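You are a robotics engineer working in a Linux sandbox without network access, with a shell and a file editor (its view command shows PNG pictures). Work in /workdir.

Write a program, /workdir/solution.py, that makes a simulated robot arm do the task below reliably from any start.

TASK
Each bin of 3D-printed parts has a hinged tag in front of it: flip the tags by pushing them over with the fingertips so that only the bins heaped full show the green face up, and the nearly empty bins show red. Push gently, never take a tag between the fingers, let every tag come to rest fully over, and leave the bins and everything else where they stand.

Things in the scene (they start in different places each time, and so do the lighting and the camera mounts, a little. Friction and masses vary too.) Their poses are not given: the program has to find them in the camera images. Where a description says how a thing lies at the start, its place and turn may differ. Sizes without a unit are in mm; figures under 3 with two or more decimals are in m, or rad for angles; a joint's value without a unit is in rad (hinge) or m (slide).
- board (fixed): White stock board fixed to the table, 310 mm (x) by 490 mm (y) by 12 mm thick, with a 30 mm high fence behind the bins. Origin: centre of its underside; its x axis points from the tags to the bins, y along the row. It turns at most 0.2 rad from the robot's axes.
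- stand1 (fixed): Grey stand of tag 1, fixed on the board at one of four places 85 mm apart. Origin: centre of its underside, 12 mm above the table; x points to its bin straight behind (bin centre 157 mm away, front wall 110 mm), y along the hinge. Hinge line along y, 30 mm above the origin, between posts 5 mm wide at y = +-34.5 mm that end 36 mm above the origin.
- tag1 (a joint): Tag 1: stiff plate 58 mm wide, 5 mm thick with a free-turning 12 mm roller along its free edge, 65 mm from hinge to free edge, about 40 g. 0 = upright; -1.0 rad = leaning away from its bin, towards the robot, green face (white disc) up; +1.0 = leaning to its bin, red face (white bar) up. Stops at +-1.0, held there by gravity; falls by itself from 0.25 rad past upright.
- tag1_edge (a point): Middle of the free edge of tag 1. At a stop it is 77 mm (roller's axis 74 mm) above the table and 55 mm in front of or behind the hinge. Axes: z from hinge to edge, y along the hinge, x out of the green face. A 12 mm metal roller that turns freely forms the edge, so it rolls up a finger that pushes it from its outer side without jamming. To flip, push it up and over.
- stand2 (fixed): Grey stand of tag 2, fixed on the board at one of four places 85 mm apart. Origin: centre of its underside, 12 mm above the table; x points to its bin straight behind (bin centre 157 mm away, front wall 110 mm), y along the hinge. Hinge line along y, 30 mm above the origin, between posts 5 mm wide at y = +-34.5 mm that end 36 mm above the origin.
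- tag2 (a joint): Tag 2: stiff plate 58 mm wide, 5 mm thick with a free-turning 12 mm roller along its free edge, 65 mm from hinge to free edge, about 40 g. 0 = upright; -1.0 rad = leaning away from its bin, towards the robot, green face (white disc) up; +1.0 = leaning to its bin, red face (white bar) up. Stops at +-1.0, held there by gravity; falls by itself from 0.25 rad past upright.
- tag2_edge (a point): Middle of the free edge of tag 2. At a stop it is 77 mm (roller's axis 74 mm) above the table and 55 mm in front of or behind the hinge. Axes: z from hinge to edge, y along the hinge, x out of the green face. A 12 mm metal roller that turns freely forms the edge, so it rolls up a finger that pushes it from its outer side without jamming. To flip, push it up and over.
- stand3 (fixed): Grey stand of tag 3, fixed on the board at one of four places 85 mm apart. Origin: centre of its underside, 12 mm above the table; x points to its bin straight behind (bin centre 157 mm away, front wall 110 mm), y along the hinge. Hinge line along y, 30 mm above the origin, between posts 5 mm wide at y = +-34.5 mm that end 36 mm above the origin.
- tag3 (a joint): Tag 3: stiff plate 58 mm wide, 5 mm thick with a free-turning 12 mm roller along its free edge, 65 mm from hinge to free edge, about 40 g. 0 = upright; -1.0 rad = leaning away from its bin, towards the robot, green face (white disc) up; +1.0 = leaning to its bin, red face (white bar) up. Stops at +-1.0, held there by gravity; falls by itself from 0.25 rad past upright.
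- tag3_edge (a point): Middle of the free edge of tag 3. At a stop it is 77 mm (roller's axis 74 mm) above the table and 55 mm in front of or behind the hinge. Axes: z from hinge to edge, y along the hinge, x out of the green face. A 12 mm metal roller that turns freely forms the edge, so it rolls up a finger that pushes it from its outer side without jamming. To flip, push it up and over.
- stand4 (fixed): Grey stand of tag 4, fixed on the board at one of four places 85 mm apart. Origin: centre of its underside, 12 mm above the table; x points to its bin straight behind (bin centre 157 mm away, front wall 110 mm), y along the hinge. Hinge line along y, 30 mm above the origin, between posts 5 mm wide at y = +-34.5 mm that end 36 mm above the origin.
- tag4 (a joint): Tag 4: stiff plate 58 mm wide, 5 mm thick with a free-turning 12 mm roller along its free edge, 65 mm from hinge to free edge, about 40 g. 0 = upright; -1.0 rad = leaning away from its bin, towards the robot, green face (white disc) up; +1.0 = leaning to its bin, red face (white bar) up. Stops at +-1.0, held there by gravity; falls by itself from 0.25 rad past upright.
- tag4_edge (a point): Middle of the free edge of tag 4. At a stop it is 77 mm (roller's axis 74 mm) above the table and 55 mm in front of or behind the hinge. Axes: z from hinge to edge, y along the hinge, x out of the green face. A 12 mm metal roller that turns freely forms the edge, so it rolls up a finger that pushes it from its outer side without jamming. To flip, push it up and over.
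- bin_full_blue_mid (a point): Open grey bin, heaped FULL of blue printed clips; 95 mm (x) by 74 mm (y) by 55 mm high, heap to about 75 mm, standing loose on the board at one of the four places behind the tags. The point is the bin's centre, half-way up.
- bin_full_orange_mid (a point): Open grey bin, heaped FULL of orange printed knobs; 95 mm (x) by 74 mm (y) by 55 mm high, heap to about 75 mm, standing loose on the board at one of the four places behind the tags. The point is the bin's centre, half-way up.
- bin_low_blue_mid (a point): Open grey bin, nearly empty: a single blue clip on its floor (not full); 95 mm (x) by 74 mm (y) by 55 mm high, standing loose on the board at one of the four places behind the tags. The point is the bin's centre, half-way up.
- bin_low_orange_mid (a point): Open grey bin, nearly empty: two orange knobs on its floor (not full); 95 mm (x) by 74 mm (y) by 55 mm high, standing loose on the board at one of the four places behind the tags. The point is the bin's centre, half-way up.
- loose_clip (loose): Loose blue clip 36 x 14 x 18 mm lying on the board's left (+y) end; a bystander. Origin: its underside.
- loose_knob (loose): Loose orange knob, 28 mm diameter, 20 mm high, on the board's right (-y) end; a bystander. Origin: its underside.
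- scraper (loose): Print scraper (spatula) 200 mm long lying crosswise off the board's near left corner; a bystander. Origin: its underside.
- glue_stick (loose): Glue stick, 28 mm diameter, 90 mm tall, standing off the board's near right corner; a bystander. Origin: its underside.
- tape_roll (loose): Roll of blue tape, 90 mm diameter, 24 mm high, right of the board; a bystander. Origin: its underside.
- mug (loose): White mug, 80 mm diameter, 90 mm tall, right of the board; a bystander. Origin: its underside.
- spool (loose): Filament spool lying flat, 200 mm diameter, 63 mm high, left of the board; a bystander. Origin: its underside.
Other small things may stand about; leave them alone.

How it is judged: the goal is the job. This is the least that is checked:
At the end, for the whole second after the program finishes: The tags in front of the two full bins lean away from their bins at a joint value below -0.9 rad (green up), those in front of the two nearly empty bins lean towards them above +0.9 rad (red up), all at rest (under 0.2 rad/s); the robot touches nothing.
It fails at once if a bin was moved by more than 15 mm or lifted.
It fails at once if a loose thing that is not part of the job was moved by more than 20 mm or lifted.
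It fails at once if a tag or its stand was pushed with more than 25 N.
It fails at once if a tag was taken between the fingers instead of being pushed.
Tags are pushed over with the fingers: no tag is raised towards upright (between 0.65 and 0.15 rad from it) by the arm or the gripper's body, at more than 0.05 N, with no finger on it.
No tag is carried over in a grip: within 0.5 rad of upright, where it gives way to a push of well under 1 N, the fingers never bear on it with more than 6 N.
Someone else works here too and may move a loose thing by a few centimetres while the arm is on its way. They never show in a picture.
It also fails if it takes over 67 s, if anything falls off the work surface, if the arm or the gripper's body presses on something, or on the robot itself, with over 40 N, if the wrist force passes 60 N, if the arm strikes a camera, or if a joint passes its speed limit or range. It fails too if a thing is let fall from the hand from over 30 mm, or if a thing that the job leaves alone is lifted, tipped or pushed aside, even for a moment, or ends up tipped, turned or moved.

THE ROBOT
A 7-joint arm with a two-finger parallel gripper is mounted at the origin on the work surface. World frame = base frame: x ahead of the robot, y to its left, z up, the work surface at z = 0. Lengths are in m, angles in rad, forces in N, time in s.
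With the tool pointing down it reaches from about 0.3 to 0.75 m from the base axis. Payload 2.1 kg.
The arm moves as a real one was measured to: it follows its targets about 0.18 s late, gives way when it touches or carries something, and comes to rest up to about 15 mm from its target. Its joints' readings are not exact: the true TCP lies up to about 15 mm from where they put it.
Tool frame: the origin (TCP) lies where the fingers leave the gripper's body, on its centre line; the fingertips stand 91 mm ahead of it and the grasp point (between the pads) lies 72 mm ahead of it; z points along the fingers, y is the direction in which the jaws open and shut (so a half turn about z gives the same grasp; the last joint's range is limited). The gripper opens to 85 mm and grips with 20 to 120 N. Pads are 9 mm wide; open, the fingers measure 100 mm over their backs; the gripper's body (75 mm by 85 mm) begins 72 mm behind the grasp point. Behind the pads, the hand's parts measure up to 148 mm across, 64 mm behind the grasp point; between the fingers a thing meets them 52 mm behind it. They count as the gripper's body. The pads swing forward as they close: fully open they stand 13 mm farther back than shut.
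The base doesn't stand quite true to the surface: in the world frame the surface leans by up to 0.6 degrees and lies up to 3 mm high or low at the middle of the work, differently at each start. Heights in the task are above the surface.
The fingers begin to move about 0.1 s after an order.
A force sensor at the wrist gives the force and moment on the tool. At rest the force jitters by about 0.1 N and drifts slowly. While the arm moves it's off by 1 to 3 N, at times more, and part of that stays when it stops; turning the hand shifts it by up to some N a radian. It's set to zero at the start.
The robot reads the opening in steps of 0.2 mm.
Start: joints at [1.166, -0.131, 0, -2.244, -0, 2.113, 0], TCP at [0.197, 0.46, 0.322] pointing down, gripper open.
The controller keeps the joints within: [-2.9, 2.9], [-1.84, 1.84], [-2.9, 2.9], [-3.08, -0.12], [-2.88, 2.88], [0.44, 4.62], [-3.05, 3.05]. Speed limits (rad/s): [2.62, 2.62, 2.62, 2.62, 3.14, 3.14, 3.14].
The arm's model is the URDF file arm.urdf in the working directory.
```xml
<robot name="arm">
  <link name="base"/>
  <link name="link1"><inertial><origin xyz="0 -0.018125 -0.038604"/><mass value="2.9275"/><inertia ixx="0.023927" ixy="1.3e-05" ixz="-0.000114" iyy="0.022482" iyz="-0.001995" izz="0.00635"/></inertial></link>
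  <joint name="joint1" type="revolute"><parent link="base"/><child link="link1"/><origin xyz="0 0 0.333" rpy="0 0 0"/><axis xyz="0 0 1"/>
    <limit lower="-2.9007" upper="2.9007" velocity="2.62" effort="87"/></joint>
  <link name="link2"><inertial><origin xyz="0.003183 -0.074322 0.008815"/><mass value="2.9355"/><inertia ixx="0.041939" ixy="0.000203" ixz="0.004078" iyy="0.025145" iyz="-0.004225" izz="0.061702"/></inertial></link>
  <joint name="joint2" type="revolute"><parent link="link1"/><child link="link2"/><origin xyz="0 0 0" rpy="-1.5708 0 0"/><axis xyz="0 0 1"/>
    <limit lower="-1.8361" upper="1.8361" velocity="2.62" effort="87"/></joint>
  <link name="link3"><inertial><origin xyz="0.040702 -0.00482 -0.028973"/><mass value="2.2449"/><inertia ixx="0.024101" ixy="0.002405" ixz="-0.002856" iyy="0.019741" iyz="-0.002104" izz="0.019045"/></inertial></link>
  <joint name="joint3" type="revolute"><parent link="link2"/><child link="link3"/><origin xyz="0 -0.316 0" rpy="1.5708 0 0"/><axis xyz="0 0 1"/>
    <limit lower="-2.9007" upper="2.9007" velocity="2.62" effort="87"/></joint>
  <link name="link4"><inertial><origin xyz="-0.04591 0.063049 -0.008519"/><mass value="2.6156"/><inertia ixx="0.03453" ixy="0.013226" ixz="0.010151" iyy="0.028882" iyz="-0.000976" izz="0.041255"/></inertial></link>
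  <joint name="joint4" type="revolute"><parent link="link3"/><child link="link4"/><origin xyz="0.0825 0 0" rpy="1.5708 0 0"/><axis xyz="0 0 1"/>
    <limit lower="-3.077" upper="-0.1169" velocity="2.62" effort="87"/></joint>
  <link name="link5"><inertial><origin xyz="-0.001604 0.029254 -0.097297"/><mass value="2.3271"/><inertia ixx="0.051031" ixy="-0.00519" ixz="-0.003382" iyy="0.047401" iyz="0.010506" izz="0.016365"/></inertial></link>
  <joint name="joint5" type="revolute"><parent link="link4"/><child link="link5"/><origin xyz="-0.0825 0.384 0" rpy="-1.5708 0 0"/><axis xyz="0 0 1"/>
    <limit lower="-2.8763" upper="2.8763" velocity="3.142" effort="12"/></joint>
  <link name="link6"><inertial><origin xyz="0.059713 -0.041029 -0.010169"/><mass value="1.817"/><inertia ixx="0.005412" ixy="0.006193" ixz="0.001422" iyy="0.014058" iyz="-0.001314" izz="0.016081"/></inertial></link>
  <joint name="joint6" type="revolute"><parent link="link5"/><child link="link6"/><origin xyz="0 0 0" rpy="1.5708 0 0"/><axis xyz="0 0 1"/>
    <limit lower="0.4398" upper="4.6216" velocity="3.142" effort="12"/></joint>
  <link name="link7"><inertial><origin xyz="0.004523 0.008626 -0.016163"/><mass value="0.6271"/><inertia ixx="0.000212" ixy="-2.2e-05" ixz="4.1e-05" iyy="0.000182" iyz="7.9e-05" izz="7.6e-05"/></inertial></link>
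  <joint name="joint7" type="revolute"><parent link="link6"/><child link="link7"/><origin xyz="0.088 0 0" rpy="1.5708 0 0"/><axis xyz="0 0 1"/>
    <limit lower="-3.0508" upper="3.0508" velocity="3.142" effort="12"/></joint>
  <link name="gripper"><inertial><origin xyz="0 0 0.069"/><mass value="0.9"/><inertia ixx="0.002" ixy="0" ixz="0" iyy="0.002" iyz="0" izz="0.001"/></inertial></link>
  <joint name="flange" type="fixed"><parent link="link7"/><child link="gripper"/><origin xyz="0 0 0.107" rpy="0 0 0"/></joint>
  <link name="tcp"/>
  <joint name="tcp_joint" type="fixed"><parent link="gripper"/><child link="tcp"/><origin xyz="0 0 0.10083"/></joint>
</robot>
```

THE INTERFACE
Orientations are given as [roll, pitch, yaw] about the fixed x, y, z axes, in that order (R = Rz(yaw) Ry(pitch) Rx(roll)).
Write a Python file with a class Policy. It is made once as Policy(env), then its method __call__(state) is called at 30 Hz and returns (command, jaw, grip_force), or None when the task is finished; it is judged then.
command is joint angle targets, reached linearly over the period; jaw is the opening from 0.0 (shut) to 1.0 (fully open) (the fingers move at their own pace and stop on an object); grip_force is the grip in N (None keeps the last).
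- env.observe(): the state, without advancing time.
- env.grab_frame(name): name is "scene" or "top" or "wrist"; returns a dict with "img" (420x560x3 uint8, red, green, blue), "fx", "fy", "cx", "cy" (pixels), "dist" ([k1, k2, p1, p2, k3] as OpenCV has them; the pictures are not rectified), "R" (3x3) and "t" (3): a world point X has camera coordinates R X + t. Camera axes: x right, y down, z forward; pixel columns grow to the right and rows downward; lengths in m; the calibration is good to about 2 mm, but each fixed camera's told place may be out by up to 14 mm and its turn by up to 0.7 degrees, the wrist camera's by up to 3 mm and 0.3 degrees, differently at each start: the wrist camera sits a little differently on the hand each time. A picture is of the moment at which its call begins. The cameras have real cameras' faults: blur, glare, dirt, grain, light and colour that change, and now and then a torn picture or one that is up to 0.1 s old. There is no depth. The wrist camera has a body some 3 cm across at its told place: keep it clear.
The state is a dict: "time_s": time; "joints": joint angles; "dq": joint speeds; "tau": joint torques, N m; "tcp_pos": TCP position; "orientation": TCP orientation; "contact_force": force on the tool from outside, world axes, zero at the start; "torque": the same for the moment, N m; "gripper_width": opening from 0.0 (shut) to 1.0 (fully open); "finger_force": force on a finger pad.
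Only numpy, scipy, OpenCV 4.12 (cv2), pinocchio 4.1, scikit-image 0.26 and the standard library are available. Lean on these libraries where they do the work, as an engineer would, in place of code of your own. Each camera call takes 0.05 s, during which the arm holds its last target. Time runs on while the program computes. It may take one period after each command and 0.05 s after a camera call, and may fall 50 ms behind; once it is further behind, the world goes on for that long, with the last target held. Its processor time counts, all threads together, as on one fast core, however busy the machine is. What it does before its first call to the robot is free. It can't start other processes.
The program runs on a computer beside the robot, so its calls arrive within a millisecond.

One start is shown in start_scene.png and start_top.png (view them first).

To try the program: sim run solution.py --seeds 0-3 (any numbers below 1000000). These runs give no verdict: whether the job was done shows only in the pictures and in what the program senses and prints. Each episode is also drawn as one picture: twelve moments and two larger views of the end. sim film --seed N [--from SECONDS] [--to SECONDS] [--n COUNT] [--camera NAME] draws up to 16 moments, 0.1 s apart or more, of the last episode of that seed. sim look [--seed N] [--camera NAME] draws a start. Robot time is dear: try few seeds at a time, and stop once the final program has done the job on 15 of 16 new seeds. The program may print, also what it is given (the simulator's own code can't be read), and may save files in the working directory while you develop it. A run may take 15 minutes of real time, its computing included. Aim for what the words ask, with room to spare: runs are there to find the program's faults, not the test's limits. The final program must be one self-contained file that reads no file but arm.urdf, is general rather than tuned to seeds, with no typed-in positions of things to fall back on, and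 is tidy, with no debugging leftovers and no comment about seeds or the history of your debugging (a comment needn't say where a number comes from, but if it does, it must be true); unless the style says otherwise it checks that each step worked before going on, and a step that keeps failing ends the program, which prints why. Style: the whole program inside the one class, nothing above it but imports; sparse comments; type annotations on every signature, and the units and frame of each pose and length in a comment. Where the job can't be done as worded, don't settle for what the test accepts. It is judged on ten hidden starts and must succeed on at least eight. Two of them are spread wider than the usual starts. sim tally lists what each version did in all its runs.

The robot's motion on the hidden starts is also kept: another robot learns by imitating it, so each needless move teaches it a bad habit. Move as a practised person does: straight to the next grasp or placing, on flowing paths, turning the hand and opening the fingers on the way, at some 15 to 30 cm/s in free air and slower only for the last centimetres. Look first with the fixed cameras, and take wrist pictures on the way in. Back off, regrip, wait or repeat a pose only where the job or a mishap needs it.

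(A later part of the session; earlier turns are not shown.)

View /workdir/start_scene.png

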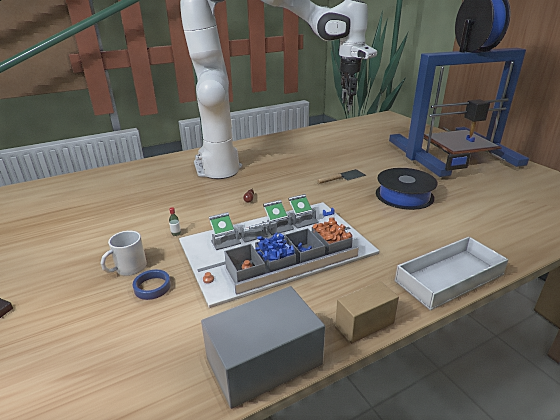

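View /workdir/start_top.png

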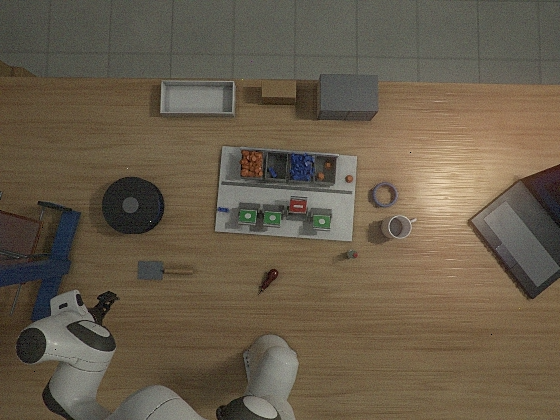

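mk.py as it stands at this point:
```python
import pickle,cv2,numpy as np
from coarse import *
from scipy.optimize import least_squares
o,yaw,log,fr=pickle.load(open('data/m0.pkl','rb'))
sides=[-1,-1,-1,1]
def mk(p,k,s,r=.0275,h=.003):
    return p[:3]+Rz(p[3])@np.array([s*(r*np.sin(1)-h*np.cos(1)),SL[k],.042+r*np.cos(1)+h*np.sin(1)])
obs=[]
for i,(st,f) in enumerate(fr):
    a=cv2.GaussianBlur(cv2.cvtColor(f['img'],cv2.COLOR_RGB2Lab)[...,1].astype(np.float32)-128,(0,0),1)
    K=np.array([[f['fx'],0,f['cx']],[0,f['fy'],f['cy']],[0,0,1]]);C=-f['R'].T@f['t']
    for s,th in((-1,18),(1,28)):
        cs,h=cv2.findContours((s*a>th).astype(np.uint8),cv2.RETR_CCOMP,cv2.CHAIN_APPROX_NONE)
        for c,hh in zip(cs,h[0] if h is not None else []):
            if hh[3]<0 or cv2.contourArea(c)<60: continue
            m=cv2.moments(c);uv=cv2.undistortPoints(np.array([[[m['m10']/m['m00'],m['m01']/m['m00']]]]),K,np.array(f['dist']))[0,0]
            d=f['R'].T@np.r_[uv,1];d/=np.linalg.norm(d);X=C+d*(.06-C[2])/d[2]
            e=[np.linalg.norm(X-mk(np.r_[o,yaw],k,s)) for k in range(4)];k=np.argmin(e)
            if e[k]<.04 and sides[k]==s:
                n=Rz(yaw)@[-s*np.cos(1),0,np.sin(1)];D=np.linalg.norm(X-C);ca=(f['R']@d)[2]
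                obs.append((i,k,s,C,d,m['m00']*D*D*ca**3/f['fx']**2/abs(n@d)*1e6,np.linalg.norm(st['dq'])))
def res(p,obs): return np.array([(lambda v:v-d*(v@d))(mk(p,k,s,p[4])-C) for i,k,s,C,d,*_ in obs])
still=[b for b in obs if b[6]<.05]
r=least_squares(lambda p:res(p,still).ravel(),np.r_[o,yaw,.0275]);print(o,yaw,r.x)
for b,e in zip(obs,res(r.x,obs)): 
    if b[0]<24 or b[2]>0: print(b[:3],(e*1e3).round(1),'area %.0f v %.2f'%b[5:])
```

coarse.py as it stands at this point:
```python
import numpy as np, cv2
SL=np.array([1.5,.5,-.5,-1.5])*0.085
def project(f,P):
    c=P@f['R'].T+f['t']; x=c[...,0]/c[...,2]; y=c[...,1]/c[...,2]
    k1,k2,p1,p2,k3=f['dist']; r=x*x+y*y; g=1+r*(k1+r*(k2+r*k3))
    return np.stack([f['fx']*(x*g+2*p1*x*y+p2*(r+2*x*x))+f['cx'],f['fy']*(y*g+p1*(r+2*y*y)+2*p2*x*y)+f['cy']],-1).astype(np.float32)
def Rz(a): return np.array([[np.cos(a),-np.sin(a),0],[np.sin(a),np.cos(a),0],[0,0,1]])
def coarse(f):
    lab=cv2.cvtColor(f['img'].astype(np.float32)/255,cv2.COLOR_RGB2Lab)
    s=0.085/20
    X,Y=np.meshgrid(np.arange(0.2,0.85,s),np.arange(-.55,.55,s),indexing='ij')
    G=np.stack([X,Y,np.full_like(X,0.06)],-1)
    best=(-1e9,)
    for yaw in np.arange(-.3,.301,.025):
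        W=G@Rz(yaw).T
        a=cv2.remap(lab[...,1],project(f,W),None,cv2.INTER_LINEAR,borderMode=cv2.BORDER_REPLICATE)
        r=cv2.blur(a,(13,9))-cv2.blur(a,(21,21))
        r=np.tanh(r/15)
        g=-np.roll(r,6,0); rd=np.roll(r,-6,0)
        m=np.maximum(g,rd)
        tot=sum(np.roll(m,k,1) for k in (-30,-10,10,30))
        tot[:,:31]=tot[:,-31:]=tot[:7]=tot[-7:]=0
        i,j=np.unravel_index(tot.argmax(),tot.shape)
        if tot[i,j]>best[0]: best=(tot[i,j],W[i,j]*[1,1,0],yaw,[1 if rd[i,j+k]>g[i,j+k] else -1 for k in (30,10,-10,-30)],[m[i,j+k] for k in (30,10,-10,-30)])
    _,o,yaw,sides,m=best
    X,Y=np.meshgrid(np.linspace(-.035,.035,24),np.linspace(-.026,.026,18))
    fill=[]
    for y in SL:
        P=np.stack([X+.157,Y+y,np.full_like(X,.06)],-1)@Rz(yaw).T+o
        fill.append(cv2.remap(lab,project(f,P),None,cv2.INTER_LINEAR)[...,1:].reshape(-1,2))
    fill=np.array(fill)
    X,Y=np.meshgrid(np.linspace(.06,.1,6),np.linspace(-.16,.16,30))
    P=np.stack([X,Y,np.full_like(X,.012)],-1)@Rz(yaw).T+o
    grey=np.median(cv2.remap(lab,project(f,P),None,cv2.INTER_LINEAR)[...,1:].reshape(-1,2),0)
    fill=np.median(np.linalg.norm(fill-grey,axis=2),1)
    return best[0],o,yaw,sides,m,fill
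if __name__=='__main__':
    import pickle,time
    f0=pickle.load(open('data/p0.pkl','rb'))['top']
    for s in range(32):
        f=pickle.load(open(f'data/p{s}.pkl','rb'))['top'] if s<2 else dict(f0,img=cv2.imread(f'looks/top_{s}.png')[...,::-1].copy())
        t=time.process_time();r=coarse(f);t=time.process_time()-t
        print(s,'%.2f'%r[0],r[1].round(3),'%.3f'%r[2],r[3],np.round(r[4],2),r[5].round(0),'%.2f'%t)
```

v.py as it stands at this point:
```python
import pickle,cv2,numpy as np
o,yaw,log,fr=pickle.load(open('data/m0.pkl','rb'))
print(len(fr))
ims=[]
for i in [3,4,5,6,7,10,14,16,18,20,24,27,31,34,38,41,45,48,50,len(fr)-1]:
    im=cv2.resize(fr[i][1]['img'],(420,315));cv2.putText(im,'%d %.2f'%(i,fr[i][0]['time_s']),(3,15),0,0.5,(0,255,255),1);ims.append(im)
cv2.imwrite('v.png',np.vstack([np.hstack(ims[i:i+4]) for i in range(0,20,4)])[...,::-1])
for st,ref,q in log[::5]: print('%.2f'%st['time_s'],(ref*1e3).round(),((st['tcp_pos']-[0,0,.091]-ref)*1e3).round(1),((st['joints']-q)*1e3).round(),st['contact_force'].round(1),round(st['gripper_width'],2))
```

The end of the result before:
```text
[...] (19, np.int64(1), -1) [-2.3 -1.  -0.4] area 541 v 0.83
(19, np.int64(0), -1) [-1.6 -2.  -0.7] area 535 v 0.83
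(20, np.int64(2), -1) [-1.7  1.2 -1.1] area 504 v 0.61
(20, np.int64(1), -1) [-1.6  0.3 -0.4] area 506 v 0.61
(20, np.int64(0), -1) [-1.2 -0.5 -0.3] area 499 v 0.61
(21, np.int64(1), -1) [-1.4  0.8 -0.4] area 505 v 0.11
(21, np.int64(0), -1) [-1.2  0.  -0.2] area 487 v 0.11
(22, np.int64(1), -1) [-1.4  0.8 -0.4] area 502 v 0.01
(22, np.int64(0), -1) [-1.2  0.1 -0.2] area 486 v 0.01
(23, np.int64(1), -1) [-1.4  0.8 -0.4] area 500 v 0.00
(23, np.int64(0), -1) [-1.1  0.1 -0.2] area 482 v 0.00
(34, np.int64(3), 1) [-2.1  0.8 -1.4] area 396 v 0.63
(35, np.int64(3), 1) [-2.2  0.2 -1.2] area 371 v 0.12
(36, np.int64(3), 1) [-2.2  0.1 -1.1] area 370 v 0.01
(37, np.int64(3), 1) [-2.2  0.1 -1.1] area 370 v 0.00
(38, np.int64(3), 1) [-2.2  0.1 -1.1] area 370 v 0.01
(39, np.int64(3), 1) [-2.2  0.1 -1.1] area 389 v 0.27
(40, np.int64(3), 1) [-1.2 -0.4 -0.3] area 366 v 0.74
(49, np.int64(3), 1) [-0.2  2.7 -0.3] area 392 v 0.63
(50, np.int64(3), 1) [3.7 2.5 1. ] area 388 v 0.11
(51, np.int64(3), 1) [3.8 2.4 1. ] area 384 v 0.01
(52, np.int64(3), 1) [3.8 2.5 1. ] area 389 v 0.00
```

```bash
cd /workdir; cat >> mk.py <<'E'
print('---')
for i in range(len(fr)):
    ob=[b for b in obs if b[0]==i]
    if len(ob)>=2:
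        q=least_squares(lambda p:res(np.r_[p,.0275],ob).ravel(),np.r_[o,yaw])
        print(i,len(ob),(q.x*1e3).round(1),'rms %.2f'%(np.std(q.fun)*1e3),'v %.2f'%ob[0][6],(fr[i][0]['tcp_pos']*1e3).round())
ims=[]
for i in (5,6,7):
    a=cv2.cvtColor(fr[i][1]['img'],cv2.COLOR_RGB2Lab)[...,1].astype(np.float32)-128
    ims.append(np.hstack([fr[i][1]['img'][200:,:380,::-1],cv2.applyColorMap(np.clip(128+a[200:,:380]*3,0,255).astype(np.uint8),cv2.COLORMAP_JET)]))
cv2.imwrite('v.png',cv2.resize(np.vstack(ims),None,fx=2,fy=2))
E
python mk.py | sed -n '/---/,$p'
```

View /workdir/v.png

```text
---
8 2 [ 563.9   36.    16.3 -156. ] rms 0.00 v 0.16 [503. 181. 251.]
9 2 [ 564.3   35.6   15.7 -156.4] rms 0.00 v 0.03 [506. 182. 251.]
10 2 [ 564.1   35.7   15.9 -157.9] rms 0.00 v 0.00 [505. 182. 251.]
11 2 [ 564.1   35.7   16.1 -157.1] rms 0.00 v 0.00 [505. 182. 251.]
12 2 [ 564.5   36.1   14.  -157.4] rms 0.00 v 0.22 [507. 183. 245.]
13 2 [ 564.    36.7   15.7 -153.9] rms 0.00 v 0.33 [511. 184. 219.]
14 2 [ 563.8   37.4   15.  -154.7] rms 0.00 v 0.05 [513. 185. 202.]
15 2 [ 563.9   37.2   15.3 -153.8] rms 0.00 v 0.00 [513. 185. 201.]
16 2 [ 563.8   37.2   15.4 -154.1] rms 0.00 v 0.00 [513. 185. 201.]
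17 2 [ 563.9   37.1   15.3 -154.3] rms 0.00 v 0.00 [513. 185. 201.]
18 2 [ 563.6   37.    15.7 -154.3] rms 0.00 v 0.26 [519. 181. 204.]
19 3 [ 563.5   34.9   14.8 -155.6] rms 0.09 v 0.83 [556. 172. 212.]
20 3 [ 563.4   33.3   14.4 -156.8] rms 0.10 v 0.61 [598. 163. 214.]
21 2 [ 563.4   32.7   13.5 -158.3] rms 0.00 v 0.11 [613. 162. 211.]
22 2 [ 563.5   32.6   13.4 -158.2] rms 0.00 v 0.01 [614. 163. 211.]
23 2 [ 563.4   32.6   13.6 -157.9] rms 0.00 v 0.00 [614. 163. 212.]
24 2 [ 563.4   32.6   13.6 -158.5] rms 0.00 v 0.01 [614. 163. 212.]
25 2 [ 564.2   32.2   13.8 -150.4] rms 0.00 v 0.25 [617. 153. 212.]
26 3 [ 562.    31.3   13.  -159.5] rms 0.12 v 0.45 [630. 115. 213.]
27 3 [ 560.9   30.6   11.5 -160.1] rms 0.12 v 0.25 [642.  76. 213.]
28 3 [ 560.6   30.4   11.2 -160.7] rms 0.13 v 0.03 [646.  68. 212.]
29 3 [ 560.7   30.4   11.3 -161.1] rms 0.13 v 0.01 [646.  70. 212.]
30 3 [ 560.6   30.4   11.3 -160.9] rms 0.12 v 0.00 [646.  70. 212.]
31 3 [ 560.7   30.4   11.3 -161. ] rms 0.12 v 0.00 [646.  70. 212.]
32 3 [ 560.7   30.6   11.4 -160.3] rms 0.13 v 0.24 [642.  73. 210.]
33 3 [ 561.1   31.8   11.7 -157.9] rms 0.11 v 0.85 [611.  82. 206.]
34 4 [ 561.8   33.3   13.8 -145.9] rms 0.45 v 0.63 [569.  91. 208.]
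35 4 [ 561.9   33.9   13.6 -146.2] rms 0.44 v 0.12 [551.  92. 210.]
36 4 [ 561.8   34.    13.5 -146.1] rms 0.43 v 0.01 [549.  92. 209.]
37 4 [ 561.8   34.    13.5 -146.2] rms 0.43 v 0.00 [549.  91. 209.]
38 4 [ 561.8   34.    13.6 -146.1] rms 0.43 v 0.01 [549.  91. 209.]
39 4 [ 561.7   34.    13.5 -145.7] rms 0.45 v 0.27 [545.  86. 208.]
40 4 [ 560.7   34.1   12.4 -145.5] rms 0.46 v 0.74 [529.  48. 207.]
42 2 [ 557.7   35.6    9.3 -150.1] rms 0.00 v 0.43 [477. -54. 209.]
48 2 [ 557.2   33.9    8.3 -152.1] rms 0.00 v 0.85 [507. -70. 237.]
49 3 [ 560.1   30.1   11.7 -141.4] rms 0.39 v 0.63 [547. -79. 252.]
50 3 [ 556.    30.3   11.  -141.8] rms 0.40 v 0.11 [563. -82. 251.]
51 3 [ 556.    30.3   10.8 -141.8] rms 0.39 v 0.01 [564. -83. 250.]
52 3 [ 556.    30.2   10.8 -141.8] rms 0.39 v 0.00 [565. -83. 251.]
```

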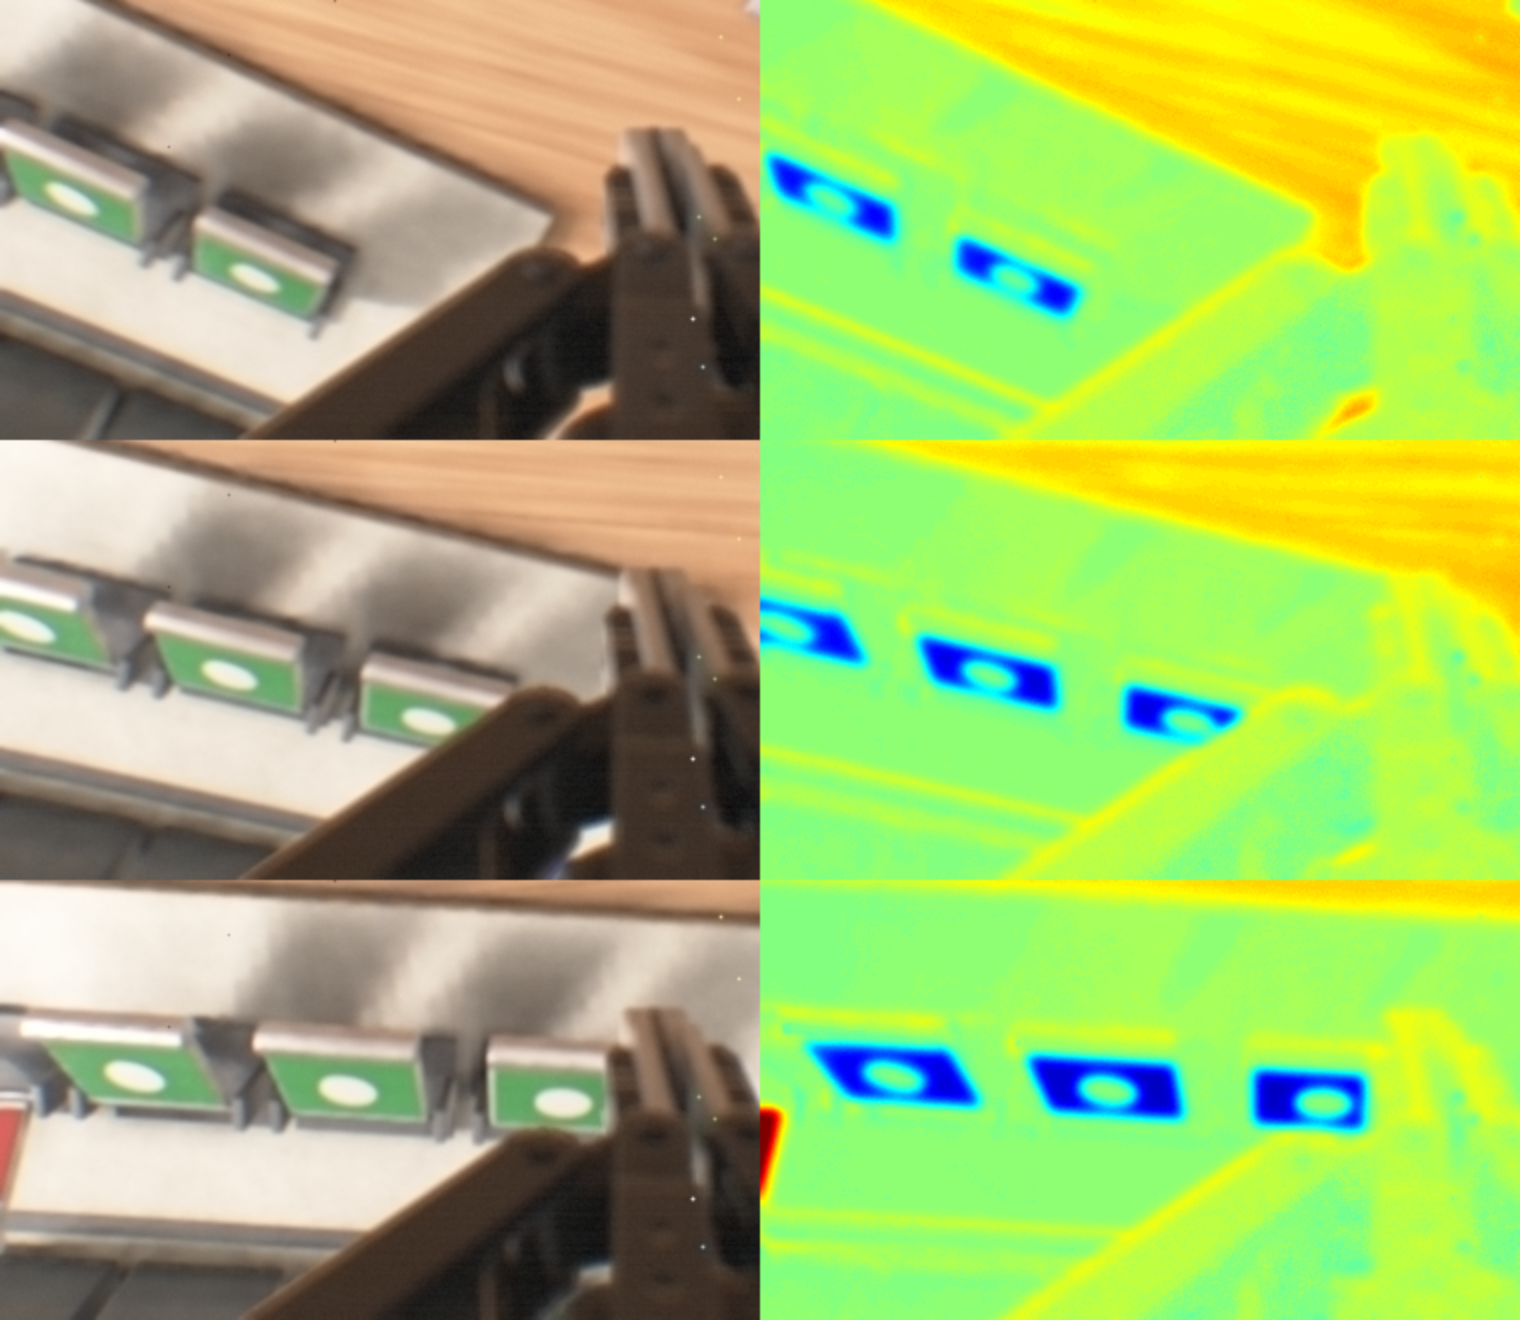

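```bash
cd /workdir; sed -i 's/if e\[k\]<.04 and/if i<9: print("dbg",i,s,k,(X-mk(np.r_[o,yaw],k,s)).round(3),m["m00"])\n            if e[k]<.04 and/' mk.py; cat >> mk.py <<'E'
for r_ in (.024,.026,.028,.030,.032):
  print('r',r_,[(round(np.std((q:=least_squares(lambda p:res(np.r_[p,r_],[b for b in obs if b[0]==i]).ravel(),np.r_[o,yaw])).fun)*1e3,2),q.x[3].round(3).item()) for i in (36,40,52)])
E
python mk.py | grep -E '^(dbg|r )'
```

```text
dbg 8 -1 2 [ 0.008 -0.02   0.001] 447.0
dbg 8 -1 1 [ 0.006 -0.014  0.001] 423.0
r 0.024 [(np.float64(1.24), -0.126), (np.float64(1.25), -0.126), (np.float64(1.13), -0.11)]
r 0.026 [(np.float64(0.77), -0.138), (np.float64(0.79), -0.137), (np.float64(0.71), -0.128)]
r 0.028 [(np.float64(0.33), -0.149), (np.float64(0.35), -0.148), (np.float64(0.29), -0.146)]
r 0.03 [(np.float64(0.3), -0.16), (np.float64(0.25), -0.159), (np.float64(0.2), -0.164)]
r 0.032 [(np.float64(0.73), -0.171), (np.float64(0.67), -0.17), (np.float64(0.6), -0.181)]
```

```bash
cd /workdir; cat > solution.py <<'E'
from collections import Counter, deque
from typing import Any, Generator

import cv2
import numpy as np
import pinocchio as pin
from scipy.interpolate import BSpline
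from scipy.optimize import least_squares


class Policy:
    """Flips the wrong tags with the shut fingertips, in one flowing pass along the row.

    Row frame: origin on the table under the middle of the hinge line, x towards the bins,
    y along the row, z up. A row pose is [x, y, z (m), yaw (rad)] of that frame in the world.
    A tag's side is GREEN or RED: the sign of its angle, and of its face's Lab a* value.
    """

    GREEN, RED = -1, 1
    PITCH = 0.085  # m, between tags
    SLOT_Y = PITCH * np.array([1.5, 0.5, -0.5, -1.5])  # m, row frame
    MARK_X, MARK_Z = 0.0228, 0.0602  # m, row frame: white mark of a tag resting at a stop
    MARK_AREA = {GREEN: 4.5e-4, RED: 3.3e-4}  # m^2
    BIN_X = 0.157  # m, row frame
    FINGER = 0.091  # m, TCP to fingertips along the tool's z

    # Fingertip control points of a flip, row frame:
    # distance past the hinge in the pushing direction (m), height (m), speed (m/s).
    STROKE = np.array([
        [-0.080, 0.130, 0.22],
        [-0.080, 0.105, 0.18],
        [-0.080, 0.052, 0.11],
        [-0.055, 0.054, 0.08],
        [-0.030, 0.078, 0.09],
        [0.000, 0.086, 0.10],
        [0.026, 0.088, 0.11],
        [0.028, 0.125, 0.20],
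    ])
    CLEAR_Z = 0.098  # m, row frame: above this the fingertips are over all resting tags
    VIEW_Z = 0.165  # m, row frame: fingertip height with a good view of the row
    CRUISE = 0.28  # m/s
    ACCEL = 0.7  # m/s^2

    PERIOD, SHUTTER = 1 / 30, 0.05  # s
    DELAY, LAG = 0.07, 0.12  # s, the arm's dead time and time constant
    JOINTS = [0, 1, 3, 4, 5, 6]  # the redundant third joint keeps its angle
    GRIP, FORCE_LIMIT = 20.0, 8.0  # N
    PATIENCE = 0.8  # s
    TRIES = 3

    def __init__(self, env: Any) -> None:
        self.env = env
        self.model = pin.buildModelFromUrdf("arm.urdf")
        self.data = self.model.createData()
        self.tcp = self.model.getFrameId("tcp")
        self.state = env.observe()
        self.q = np.array(self.state["joints"])  # rad, reference joints
        self.trim = np.zeros(7)  # rad, added to the targets against joint friction
        self.history = deque([(self.state["time_s"], self.q.copy())], maxlen=12)
        self.rough = np.zeros(4)  # row pose by the top camera
        self.row = np.zeros(4)  # row pose by the wrist camera
        self.eased = np.zeros((2, 4))  # row pose after one and two smoothing stages
        self.located = False
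        self.sides = np.zeros(4, int)
        self.wanted = np.zeros(4, int)
        self.sightings: list[dict] = []
        self.last_look = -np.inf  # s
        self.script = self.run()

    def __call__(self, state: dict) -> tuple[np.ndarray, float, float] | None:
        self.state = state
        command = next(self.script, None)
        return None if command is None else (command, 0.0, self.GRIP)

    def run(self) -> Generator[np.ndarray, None, None]:
        if not any(self.survey() for _ in range(2 * self.TRIES)):
            print("Stopped: the top camera does not show four tags and two full bins.")
            return
        faults = Counter()
        while (self.sides != self.wanted).any():
            fault = yield from self.follow(*self.plan_flips())
            if fault:
                faults[fault] += 1
                yield from self.follow(self.plan_view(), [])
                if faults[fault] >= self.TRIES:
                    print(f"Stopped after {self.TRIES} tries: {fault}.")
                    return
                print(f"Looking again: {fault}.")
        print("Done: the full bins show green, the nearly empty ones red.")

    # Geometry

    @staticmethod
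    def turn(yaw: float) -> np.ndarray:
        return pin.rpy.rpyToMatrix(0.0, 0.0, float(yaw))

    def to_world(self, row: np.ndarray, points: np.ndarray) -> np.ndarray:
        # points: m, row frame; result: m, world frame
        return points @ self.turn(row[3]).T + row[:3]

    def marks(self, row: np.ndarray, sides: np.ndarray) -> np.ndarray:
        # m, world frame: the four tags' white marks when resting on the given sides
        local = np.c_[sides * self.MARK_X, self.SLOT_Y, np.full(4, self.MARK_Z)]
        return self.to_world(row, local)

    @staticmethod
    def intrinsics(frame: dict) -> tuple[np.ndarray, np.ndarray]:
        matrix = [[frame["fx"], 0, frame["cx"]], [0, frame["fy"], frame["cy"]], [0, 0, 1]]
        return np.array(matrix, float), np.array(frame["dist"], float)

    def project(self, frame: dict, points: np.ndarray) -> np.ndarray:
        # points: m, world frame; result: pixels
        pixels, _ = cv2.projectPoints(points.reshape(-1, 3), cv2.Rodrigues(frame["R"])[0],
                                      frame["t"], *self.intrinsics(frame))
        return pixels.reshape(*points.shape[:-1], 2).astype(np.float32)

    # Top camera

    def survey(self) -> bool:
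        """Finds the row, the tags' sides and the full bins; False if the picture is unclear."""
        frame = self.env.grab_frame("top")
        colour = cv2.cvtColor(frame["img"].astype(np.float32) / 255, cv2.COLOR_RGB2Lab)[..., 1:]
        row, sides, clarity = self.find_row(frame, colour)
        grey = np.median(self.patch(frame, colour, row, (0.08, 0.0, 0.012), (0.02, 0.16)), axis=0)
        bins = [self.patch(frame, colour, row, (self.BIN_X, y, self.MARK_Z), (0.035, 0.026))
                for y in self.SLOT_Y]
        fill = np.median(np.linalg.norm(np.array(bins) - grey, axis=2), axis=1)
        _, low, full, _ = np.sort(fill)
        if clarity.min() < 0.1 or clarity.mean() < 0.3 or full < 1.5 * low + 2:
            return False
        self.rough, self.row, self.eased = row, row.copy(), np.array([row, row])
        self.sides = sides
        self.wanted = np.where(fill >= full, self.GREEN, self.RED)
        return True

    def patch(self, frame: dict, colour: np.ndarray, row: np.ndarray,
              centre: tuple[float, float, float], half: tuple[float, float]) -> np.ndarray:
        # Colours on a level rectangle; centre and half sizes: m, row frame
        x, y = np.meshgrid(*(np.linspace(-h, h, 20) for h in half))
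        points = self.to_world(row, np.dstack([x, y, 0 * x]) + centre)
        return cv2.remap(colour, self.project(frame, points), None, cv2.INTER_LINEAR).reshape(-1, 2)

    def find_row(self, frame: dict, colour: np.ndarray) -> tuple[np.ndarray, np.ndarray, np.ndarray]:
        """Searches the arm's reach for four faces in a row: row pose, sides, clarity of each."""
        cell = self.PITCH / 20  # m
        xs, ys = np.arange(0.2, 0.85, cell), np.arange(-0.55, 0.55, cell)  # m, world frame
        grid = np.dstack([*np.meshgrid(xs, ys, indexing="ij"), np.full((len(xs), len(ys)), self.MARK_Z)])
        plan = cv2.remap(colour[..., 0], self.project(frame, grid), None, cv2.INTER_LINEAR,
                         borderMode=cv2.BORDER_REPLICATE)
        slots = np.round(self.SLOT_Y / cell).astype(int)
        lean = int(np.ceil(self.MARK_X / cell))
        best, found = -np.inf, None
        for yaw in np.linspace(-0.3, 0.3, 31):
            warp = cv2.getRotationMatrix2D((len(ys) / 2, len(xs) / 2), np.degrees(yaw), 1.0)
            view = cv2.warpAffine(plan, warp, plan.shape[::-1], flags=cv2.WARP_INVERSE_MAP | cv2.INTER_LINEAR,
                                  borderMode=cv2.BORDER_REPLICATE)
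            face = np.tanh((cv2.blur(view, (13, 9)) - cv2.blur(view, (21, 21))) / 15)
            green, red = -np.roll(face, lean, 0), np.roll(face, -lean, 0)
            either = np.maximum(green, red)
            score = sum(np.roll(either, -k, 1) for k in slots)
            i, j = np.unravel_index(score.argmax(), score.shape)
            if score[i, j] > best:
                best, columns = score[i, j], (j + slots) % len(ys)
                across, along = warp @ [j, i, 1]
                found = (np.array([xs[0] + along * cell, ys[0] + across * cell, 0.0, yaw]),
                         np.where(red[i, columns] > green[i, columns], self.RED, self.GREEN),
                         either[i, columns])
        return found

    # Wrist camera

    def find_marks(self, frame: dict) -> list[tuple[int, np.ndarray, np.ndarray]]:
        """White marks enclosed by a coloured face: side, camera place (m) and unit ray, world frame."""
        lab = cv2.cvtColor(frame["img"], cv2.COLOR_RGB2Lab)
        tint = cv2.GaussianBlur(lab[..., 1].astype(np.float32) - 128, (0, 0), 1.0)
        eye = -frame["R"].T @ frame["t"]
        found = []
        for side, levels in ((self.GREEN, (22, 15, 10, 6)), (self.RED, (36, 28, 20, 14))):
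            normal = self.turn(self.row[3]) @ [-side * np.cos(1.0), 0.0, np.sin(1.0)]
            taken = []
            for level in levels:
                contours, tree = cv2.findContours((side * tint > level).astype(np.uint8),
                                                  cv2.RETR_CCOMP, cv2.CHAIN_APPROX_SIMPLE)
                for k, contour in enumerate(contours):
                    if tree[0, k, 3] < 0 or cv2.contourArea(contour) < 40:
                        continue
                    m = cv2.moments(contour)
                    pixel = np.array([m["m10"], m["m01"]]) / m["m00"]
                    if any(np.linalg.norm(pixel - other) < 15 for other in taken):
                        continue
                    flat = cv2.undistortPoints(pixel.reshape(1, 1, 2), *self.intrinsics(frame))
                    ray = frame["R"].T @ np.append(flat, 1.0)
                    depth = (self.row[2] + self.MARK_Z - eye[2]) / ray[2]  # m, camera frame
                    area = m["m00"] * (depth / frame["fx"]) ** 2 / abs(normal @ ray)  # m^2
                    ray /= np.linalg.norm(ray)
                    near = self.misses(self.marks(self.row, np.full(4, side)), eye, ray).min() < 0.055
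                    if near and 0.45 < area / self.MARK_AREA[side] < 2.2:
                        taken.append(pixel)
                        found.append((side, eye, ray))
        return found

    @staticmethod
    def misses(points: np.ndarray, eye: np.ndarray, ray: np.ndarray) -> np.ndarray:
        # m: distances of points from a ray; points and eye: m, world frame
        return np.linalg.norm(np.cross(points - eye, ray), axis=-1)

    def look(self, speed: float) -> None:
        """Takes a wrist picture at the given hand speed (m/s); updates the sides and the row pose."""
        self.last_look = self.state["time_s"]
        found = self.find_marks(self.env.grab_frame("wrist"))
        for side, eye, ray in found:
            if self.located:
                self.sides[self.misses(self.marks(self.row, np.full(4, side)), eye, ray) < 0.008] = side
            if side in self.sides:
                self.sightings.append({"side": side, "eye": eye, "ray": ray, "slots": self.sides == side,
                                       "speed": speed, "time": self.last_look})
        if found and self.sightings:
            self.fit_row()
        self.state = self.env.observe()

    def fit_row(self) -> None:
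        seen = {key: np.array([s[key] for s in self.sightings[-60:]]) for key in self.sightings[0]}
        # The joints' reading errors change with the posture, so far-away views count for less.
        away = np.linalg.norm(seen["eye"] - seen["eye"][-1], axis=1)  # m
        seen["sigma"] = 0.001 + 0.015 * away + 0.005 * seen["speed"]  # m
        along = np.append(self.turn(self.row[3])[:, 1], 0.0)
        shifts = [0.0] if self.located else [0.0, -self.PITCH, self.PITCH]  # m, along the row
        best = None
        for shift in shifts:
            fit = least_squares(self.residuals, self.row + shift * along, args=(seen,),
                                loss="soft_l1", x_scale=[1, 1, 1, 5], max_nfev=15, ftol=1e-4)
            if best is None or fit.cost < best.cost:
                best = fit
        self.row = best.x
        agree = np.linalg.norm(best.fun[:-4].reshape(-1, 3), axis=1) < 2.5
        spread = np.sqrt(np.diag(np.linalg.inv(best.jac.T @ best.jac))[:3])  # m
        self.located |= len(set(seen["time"][agree])) >= 3 and spread.max() < 0.004

    def residuals(self, row: np.ndarray, seen: dict) -> np.ndarray:
        green, red = (self.marks(row, np.full(4, side)) for side in (self.GREEN, self.RED))
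        marks = np.where((seen["side"] == self.RED)[:, None, None], red, green)
        offsets = np.cross(marks - seen["eye"][:, None], seen["ray"][:, None])  # m
        nearest = np.where(seen["slots"], np.linalg.norm(offsets, axis=2), np.inf).argmin(axis=1)
        errors = offsets[np.arange(len(nearest)), nearest] / seen["sigma"][:, None]
        return np.append(errors, (row - self.rough) / [0.015, 0.015, 0.015, 0.04])

    # Paths: control points [x, y, z (m), hand yaw (rad), speed (m/s)] of the fingertips, row frame

    def here(self) -> np.ndarray:
        pin.framesForwardKinematics(self.model, self.data, self.q)
        hand, row = self.data.oMf[self.tcp], self.eased[1]  # world frame
        tip = hand.translation + self.FINGER * hand.rotation[:, 2]  # m, world frame
        yaw = np.arctan2(hand.rotation[1, 0], hand.rotation[0, 0])
        return np.array([*self.turn(row[3]).T @ (tip - row[:3]), yaw - row[3], self.CRUISE])

    def plan_flips(self) -> tuple[np.ndarray, list[tuple[int, int]]]:
        """The path over all wrong tags, and for each the control point where its descent begins."""
        start = self.here()
        order = np.flatnonzero(self.sides != self.wanted)
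        if abs(self.SLOT_Y[order[-1]] - start[1]) < abs(self.SLOT_Y[order[0]] - start[1]):
            order = order[::-1]
        points, descents = [start], []
        for slot in order:
            stroke = [np.array([self.wanted[slot] * u, self.SLOT_Y[slot], z, 0.0, speed])
                      for u, z, speed in self.STROKE]
            if not descents:
                stroke[0][2] = self.VIEW_Z
                lead_in = 0.3 * start + 0.7 * stroke[0]
                lead_in[3] *= 0.5
                points.append(lead_in)
            descents.append((len(points) + 1, slot))
            points += stroke
        points.append(points[-1] + [0, 0, 0.03, 0, 0])
        return np.array(points), descents

    def plan_view(self) -> np.ndarray:
        """Straight up, then over the hinge line."""
        start = self.here()
        up = np.array([*start[:2], self.VIEW_Z, 0.0, 0.2])
        over = np.array([0.02, 0.7 * start[1], self.VIEW_Z, 0.0, 0.2])
        return np.array([start, (start + up) / 2, up, over])

    def spline(self, points: np.ndarray) -> tuple[np.ndarray, np.ndarray, np.ndarray]:
        """Samples of the smoothed path, their arc lengths (m) and those of the control points (m)."""
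        spans = len(points) - 3
        knots = np.r_[0, 0, 0, np.arange(spans + 1), spans, spans, spans]
        curve, u = BSpline(knots, points, 3), np.linspace(0, spans, 60 * spans)
        path, tangent, bend = curve(u), curve(u, 1)[:, :3], curve(u, 2)[:, :3]
        steps = np.linalg.norm(np.diff(path[:, :3], axis=0), axis=1)
        radius = np.linalg.norm(tangent, axis=1) ** 3 / (np.linalg.norm(np.cross(tangent, bend), axis=1) + 1e-12)
        path[:, 4] = np.clip(np.sqrt(self.ACCEL * radius), 0.05, path[:, 4])
        for i in range(len(steps) - 1, -1, -1):
            path[i, 4] = min(path[i, 4], np.sqrt(path[i + 1, 4] ** 2 + 2 * self.ACCEL * steps[i]))
        arc = np.append(0.0, np.cumsum(steps))
        return path, arc, np.interp(np.convolve(knots[1:-1], np.ones(3) / 3, "valid"), u, arc)

    # Motion

    def hindrance(self, earlier: list[int]) -> str | None:
        if not self.located:
            return "the wrist camera has not located the tags"
        for slot in earlier:
            if self.sides[slot] != self.wanted[slot]:
                return f"tag {slot + 1} from the left is not seen lying over"
        return None

    def follow(self, points: np.ndarray,
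               descents: list[tuple[int, int]]) -> Generator[np.ndarray, None, str | None]:
        """Runs a path, passing a descent or the end only with all before it checked; returns the fault."""
        path, arc, stations = self.spline(points)
        gates = [stations[i] for i, _ in descents] + [arc[-1]]  # m, along the path
        slots = [slot for _, slot in descents]
        s, speed, waited, passed = 0.0, 0.0, 0.0, 0  # m, m/s, s
        self.state = self.env.observe()
        clock, free_force = self.state["time_s"], self.state["contact_force"]
        point = path[0]
        while True:
            fault = self.hindrance(slots[:passed])
            stop = gates[passed] if fault else gates[min(passed + 1, len(slots))]  # m
            in_view = point[2] > self.CLEAR_Z and point[0] > -0.16 and abs(point[1]) < 0.3
            interval = 0.1 if fault else 0.4  # s
            picture = in_view and self.state["time_s"] - self.last_look > interval

            # The target stands still during a picture, so it is sent ahead by half of that time.
            due = self.state["time_s"] + self.PERIOD + picture * self.SHUTTER / 2
            dt, clock = max(due - clock, 1e-3), due
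            speed = min(speed + self.ACCEL * dt, np.interp(s, arc, path[:, 4]),
                        np.sqrt(self.ACCEL * max(stop - s, 0.0)))
            s = min(s + speed * dt, stop)
            point = np.array([np.interp(s, arc, column) for column in path.T])
            yield self.track(point, clock, dt)

            if picture:
                self.look(speed)
            if point[2] > self.STROKE[1, 1]:
                free_force = 0.8 * free_force + 0.2 * self.state["contact_force"]
            elif slots and np.linalg.norm(self.state["contact_force"] - free_force) > self.FORCE_LIMIT:
                self.q, self.trim = np.array(self.state["joints"]), np.zeros(7)
                return "the fingers met more resistance than a tag gives"
            if s > gates[passed]:
                passed += 1
            waited = waited + dt if s >= stop else 0.0
            if waited > (self.PATIENCE if fault else self.DELAY + self.LAG):
                return self.hindrance(slots[:passed])

    def track(self, point: np.ndarray, due: float, dt: float) -> np.ndarray:
        """Joint targets (rad) that bring the fingertips to a path point; due and dt in s."""
        blend = 1 - np.exp(-dt / 0.09)
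        self.eased[0] += blend * (self.row - self.eased[0])
        self.eased[1] += blend * (self.eased[0] - self.eased[1])
        row, before = self.eased[1], self.q
        self.q = self.solve(self.to_world(row, point[:3]), row[3] + point[3])
        self.history.append((due, self.q))
        times, angles = (np.array(column) for column in zip(*self.history))
        expected = [np.interp(self.state["time_s"] - self.DELAY, times, joint) for joint in angles.T]
        error = np.clip(expected - self.state["joints"], -0.04, 0.04)
        self.trim = np.clip(self.trim + 2.0 * dt * error, -0.03, 0.03)
        target = self.q + self.LAG * (self.q - before) / dt + 0.5 * error + self.trim
        return np.clip(target, self.model.lowerPositionLimit + 0.03, self.model.upperPositionLimit - 0.03)

    def solve(self, tip: np.ndarray, yaw: float) -> np.ndarray:
        # Joints (rad) for the hand pointing down; tip (m) and yaw (rad): world frame
        q, rotation = self.q.copy(), self.turn(yaw) @ np.diag([1.0, -1.0, -1.0])
        for _ in range(4):
            jacobian = pin.computeFrameJacobian(self.model, self.data, q, self.tcp,
                                                pin.LOCAL_WORLD_ALIGNED)[:, self.JOINTS]
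            hand = pin.updateFramePlacement(self.model, self.data, self.tcp)
            error = np.r_[tip + [0, 0, self.FINGER] - hand.translation, pin.log3(rotation @ hand.rotation.T)]
            q[self.JOINTS] += np.linalg.solve(jacobian.T @ jacobian + 1e-3 * np.eye(6), jacobian.T @ error)
        return q
E
cat > off.py <<'E'
import pickle,cv2,numpy as np,time
from solution import Policy
from coarse import coarse
d0=[pickle.load(open(f'data/p{s}.pkl','rb')) for s in (0,1)]
class Env:
    def observe(s): return s.st
    def grab_frame(s,n): return s.f
e=Env();e.st=d0[0]['state']
for s in range(32):
    e.f=d0[s]['top'] if s<2 else dict(d0[0]['top'],img=cv2.imread(f'looks/top_{s}.png')[...,::-1].copy())
    p=Policy(e);t=time.process_time();ok=p.survey();t=time.process_time()-t;c=coarse(e.f)
    if s<4 or not ok or list(p.sides)!=c[3] or abs(p.row-np.r_[c[1],c[2]]).max()>.03: print(s,ok,p.row.round(3),c[1].round(3),round(c[2],3),p.sides,p.wanted,'%.3f'%t)
e.f=d0[1]['top'];p=Policy(e);p.survey()
o,yaw,log,fr=pickle.load(open('data/m0.pkl','rb'))
for i,(st,f) in enumerate(fr):
    e.st=p.state=st;e.f=f;n=len(p.sightings);t=time.process_time();p.look(.1);t=time.process_time()-t
    print(i,len(p.sightings)-n,(p.row*1e3).round(1),p.located,p.sides,'%.3f'%t)
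E
python off.py
```

```text
0 True [0.518 0.027 0.    0.18 ] [0.517 0.029 0.   ] 0.175 [ 1 -1 -1 -1] [-1 -1  1  1] 0.133
1 True [ 0.562  0.043  0.    -0.2  ] [0.564 0.044 0.   ] -0.2 [-1 -1 -1  1] [-1 -1  1  1] 0.034
2 True [ 0.494 -0.1    0.    -0.16 ] [ 0.492 -0.102  0.   ] -0.175 [ 1 -1 -1 -1] [ 1 -1  1 -1] 0.032
3 True [ 0.553 -0.031  0.     0.   ] [ 0.552 -0.033  0.   ] -0.025 [-1 -1  1 -1] [-1  1 -1  1] 0.030
0 0 [ 561.9   42.8    0.  -200. ] False [-1 -1 -1  1] 0.009
1 0 [ 561.9   42.8    0.  -200. ] False [-1 -1 -1  1] 0.006
2 0 [ 561.9   42.8    0.  -200. ] False [-1 -1 -1  1] 0.005
3 0 [ 561.9   42.8    0.  -200. ] False [-1 -1 -1  1] 0.005
4 0 [ 561.9   42.8    0.  -200. ] False [-1 -1 -1  1] 0.005
5 2 [ 569.    38.8   14.5 -177.7] False [-1 -1 -1  1] 0.021
6 1 [ 560.2   39.2   25.6 -178.8] False [-1 -1 -1  1] 0.015
7 3 [ 565.4   36.6   16.6 -162.8] False [-1 -1 -1  1] 0.016
8 2 [ 564.8   36.6   17.  -164.4] True [-1 -1 -1  1] 0.013
9 2 [ 564.7   36.5   17.  -163.5] True [-1 -1 -1  1] 0.008
10 2 [ 564.7   36.4   16.9 -162.6] True [-1 -1 -1  1] 0.008
11 2 [ 564.7   36.4   16.8 -161.8] True [-1 -1 -1  1] 0.008
12 2 [ 564.8   36.3   16.3 -161.9] True [-1 -1 -1  1] 0.008
13 2 [ 564.9   36.3   16.  -163. ] True [-1 -1 -1  1] 0.008
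14 2 [ 565.3   36.1   15.  -163.7] True [-1 -1 -1  1] 0.008
15 2 [ 565.4   36.1   14.5 -163. ] True [-1 -1 -1  1] 0.008
16 2 [ 565.5   36.1   14.3 -162.3] True [-1 -1 -1  1] 0.008
17 2 [ 565.5   36.1   14.2 -161.6] True [-1 -1 -1  1] 0.008
18 2 [ 565.4   36.1   14.3 -161.2] True [-1 -1 -1  1] 0.008
19 3 [ 565.4   35.8   14.2 -158.3] True [-1 -1 -1  1] 0.008
20 3 [ 565.2   35.4   14.4 -157.1] True [-1 -1 -1  1] 0.008
21 2 [ 565.4   34.7   13.6 -155.4] True [-1 -1 -1  1] 0.008
22 2 [ 565.6   34.2   13.1 -154.1] True [-1 -1 -1  1] 0.008
23 2 [ 565.6   33.8   12.8 -153.2] True [-1 -1 -1  1] 0.008
24 2 [ 565.7   33.6   12.6 -152.7] True [-1 -1 -1  1] 0.008
25 3 [ 565.5   33.4   13.  -153.5] True [-1 -1 -1  1] 0.008
26 3 [ 565.2   33.4   13.2 -154.7] True [-1 -1 -1  1] 0.008
27 3 [ 564.9   33.    13.1 -154.6] True [-1 -1 -1  1] 0.008
28 3 [ 564.5   32.5   12.8 -154.5] True [-1 -1 -1  1] 0.009
29 3 [ 564.1   32.1   12.6 -154.9] True [-1 -1 -1  1] 0.009
30 3 [ 563.8   31.8   12.4 -155.6] True [-1 -1 -1  1] 0.009
31 3 [ 563.5   31.4   11.8 -155.9] True [-1 -1 -1  1] 0.009
32 3 [ 563.3   31.2   11.6 -156.6] True [-1 -1 -1  1] 0.009
33 3 [ 563.6   31.6   11.7 -156.3] True [-1 -1 -1  1] 0.008
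34 4 [ 563.8   32.2   11.8 -156.8] True [-1 -1 -1  1] 0.008
35 4 [ 563.6   32.4   11.7 -157.1] True [-1 -1 -1  1] 0.008
36 4 [ 563.4   32.5   11.7 -157. ] True [-1 -1 -1  1] 0.009
37 4 [ 563.2   32.6   11.8 -156.7] True [-1 -1 -1  1] 0.009
38 4 [ 563.    32.7   11.8 -156.4] True [-1 -1 -1  1] 0.009
39 4 [ 562.9   32.8   11.8 -156. ] True [-1 -1 -1  1] 0.009
40 4 [ 562.7   32.8   11.5 -155.7] True [-1 -1 -1  1] 0.009
41 1 [ 562.6   32.7   11.4 -155.5] True [-1 -1 -1  1] 0.008
42 2 [ 562.1   32.9   11.1 -157.1] True [-1 -1 -1  1] 0.008
43 1 [ 561.9   33.1   10.9 -159.4] True [-1 -1 -1  1] 0.008
44 1 [ 561.6   33.3   10.7 -161.3] True [-1 -1 -1  1] 0.008
45 1 [ 561.4   33.5   10.4 -163.5] True [-1 -1 -1  1] 0.008
46 1 [ 561.1   33.6   10.2 -165.2] True [-1 -1 -1  1] 0.008
47 1 [ 561.    33.7    9.9 -167. ] True [-1 -1 -1  1] 0.008
48 2 [ 561.1   33.3    9.6 -163.7] True [-1 -1 -1  1] 0.008
49 3 [ 561.7   32.6    9.4 -159.4] True [-1 -1 -1  1] 0.009
50 3 [ 561.2   32.2    9.2 -162.5] True [-1 -1 -1  1] 0.009
51 3 [ 560.5   31.9    9.  -165.7] True [-1 -1 -1  1] 0.009
52 3 [ 559.9   31.6    8.9 -167. ] True [-1 -1 -1  1] 0.009
```

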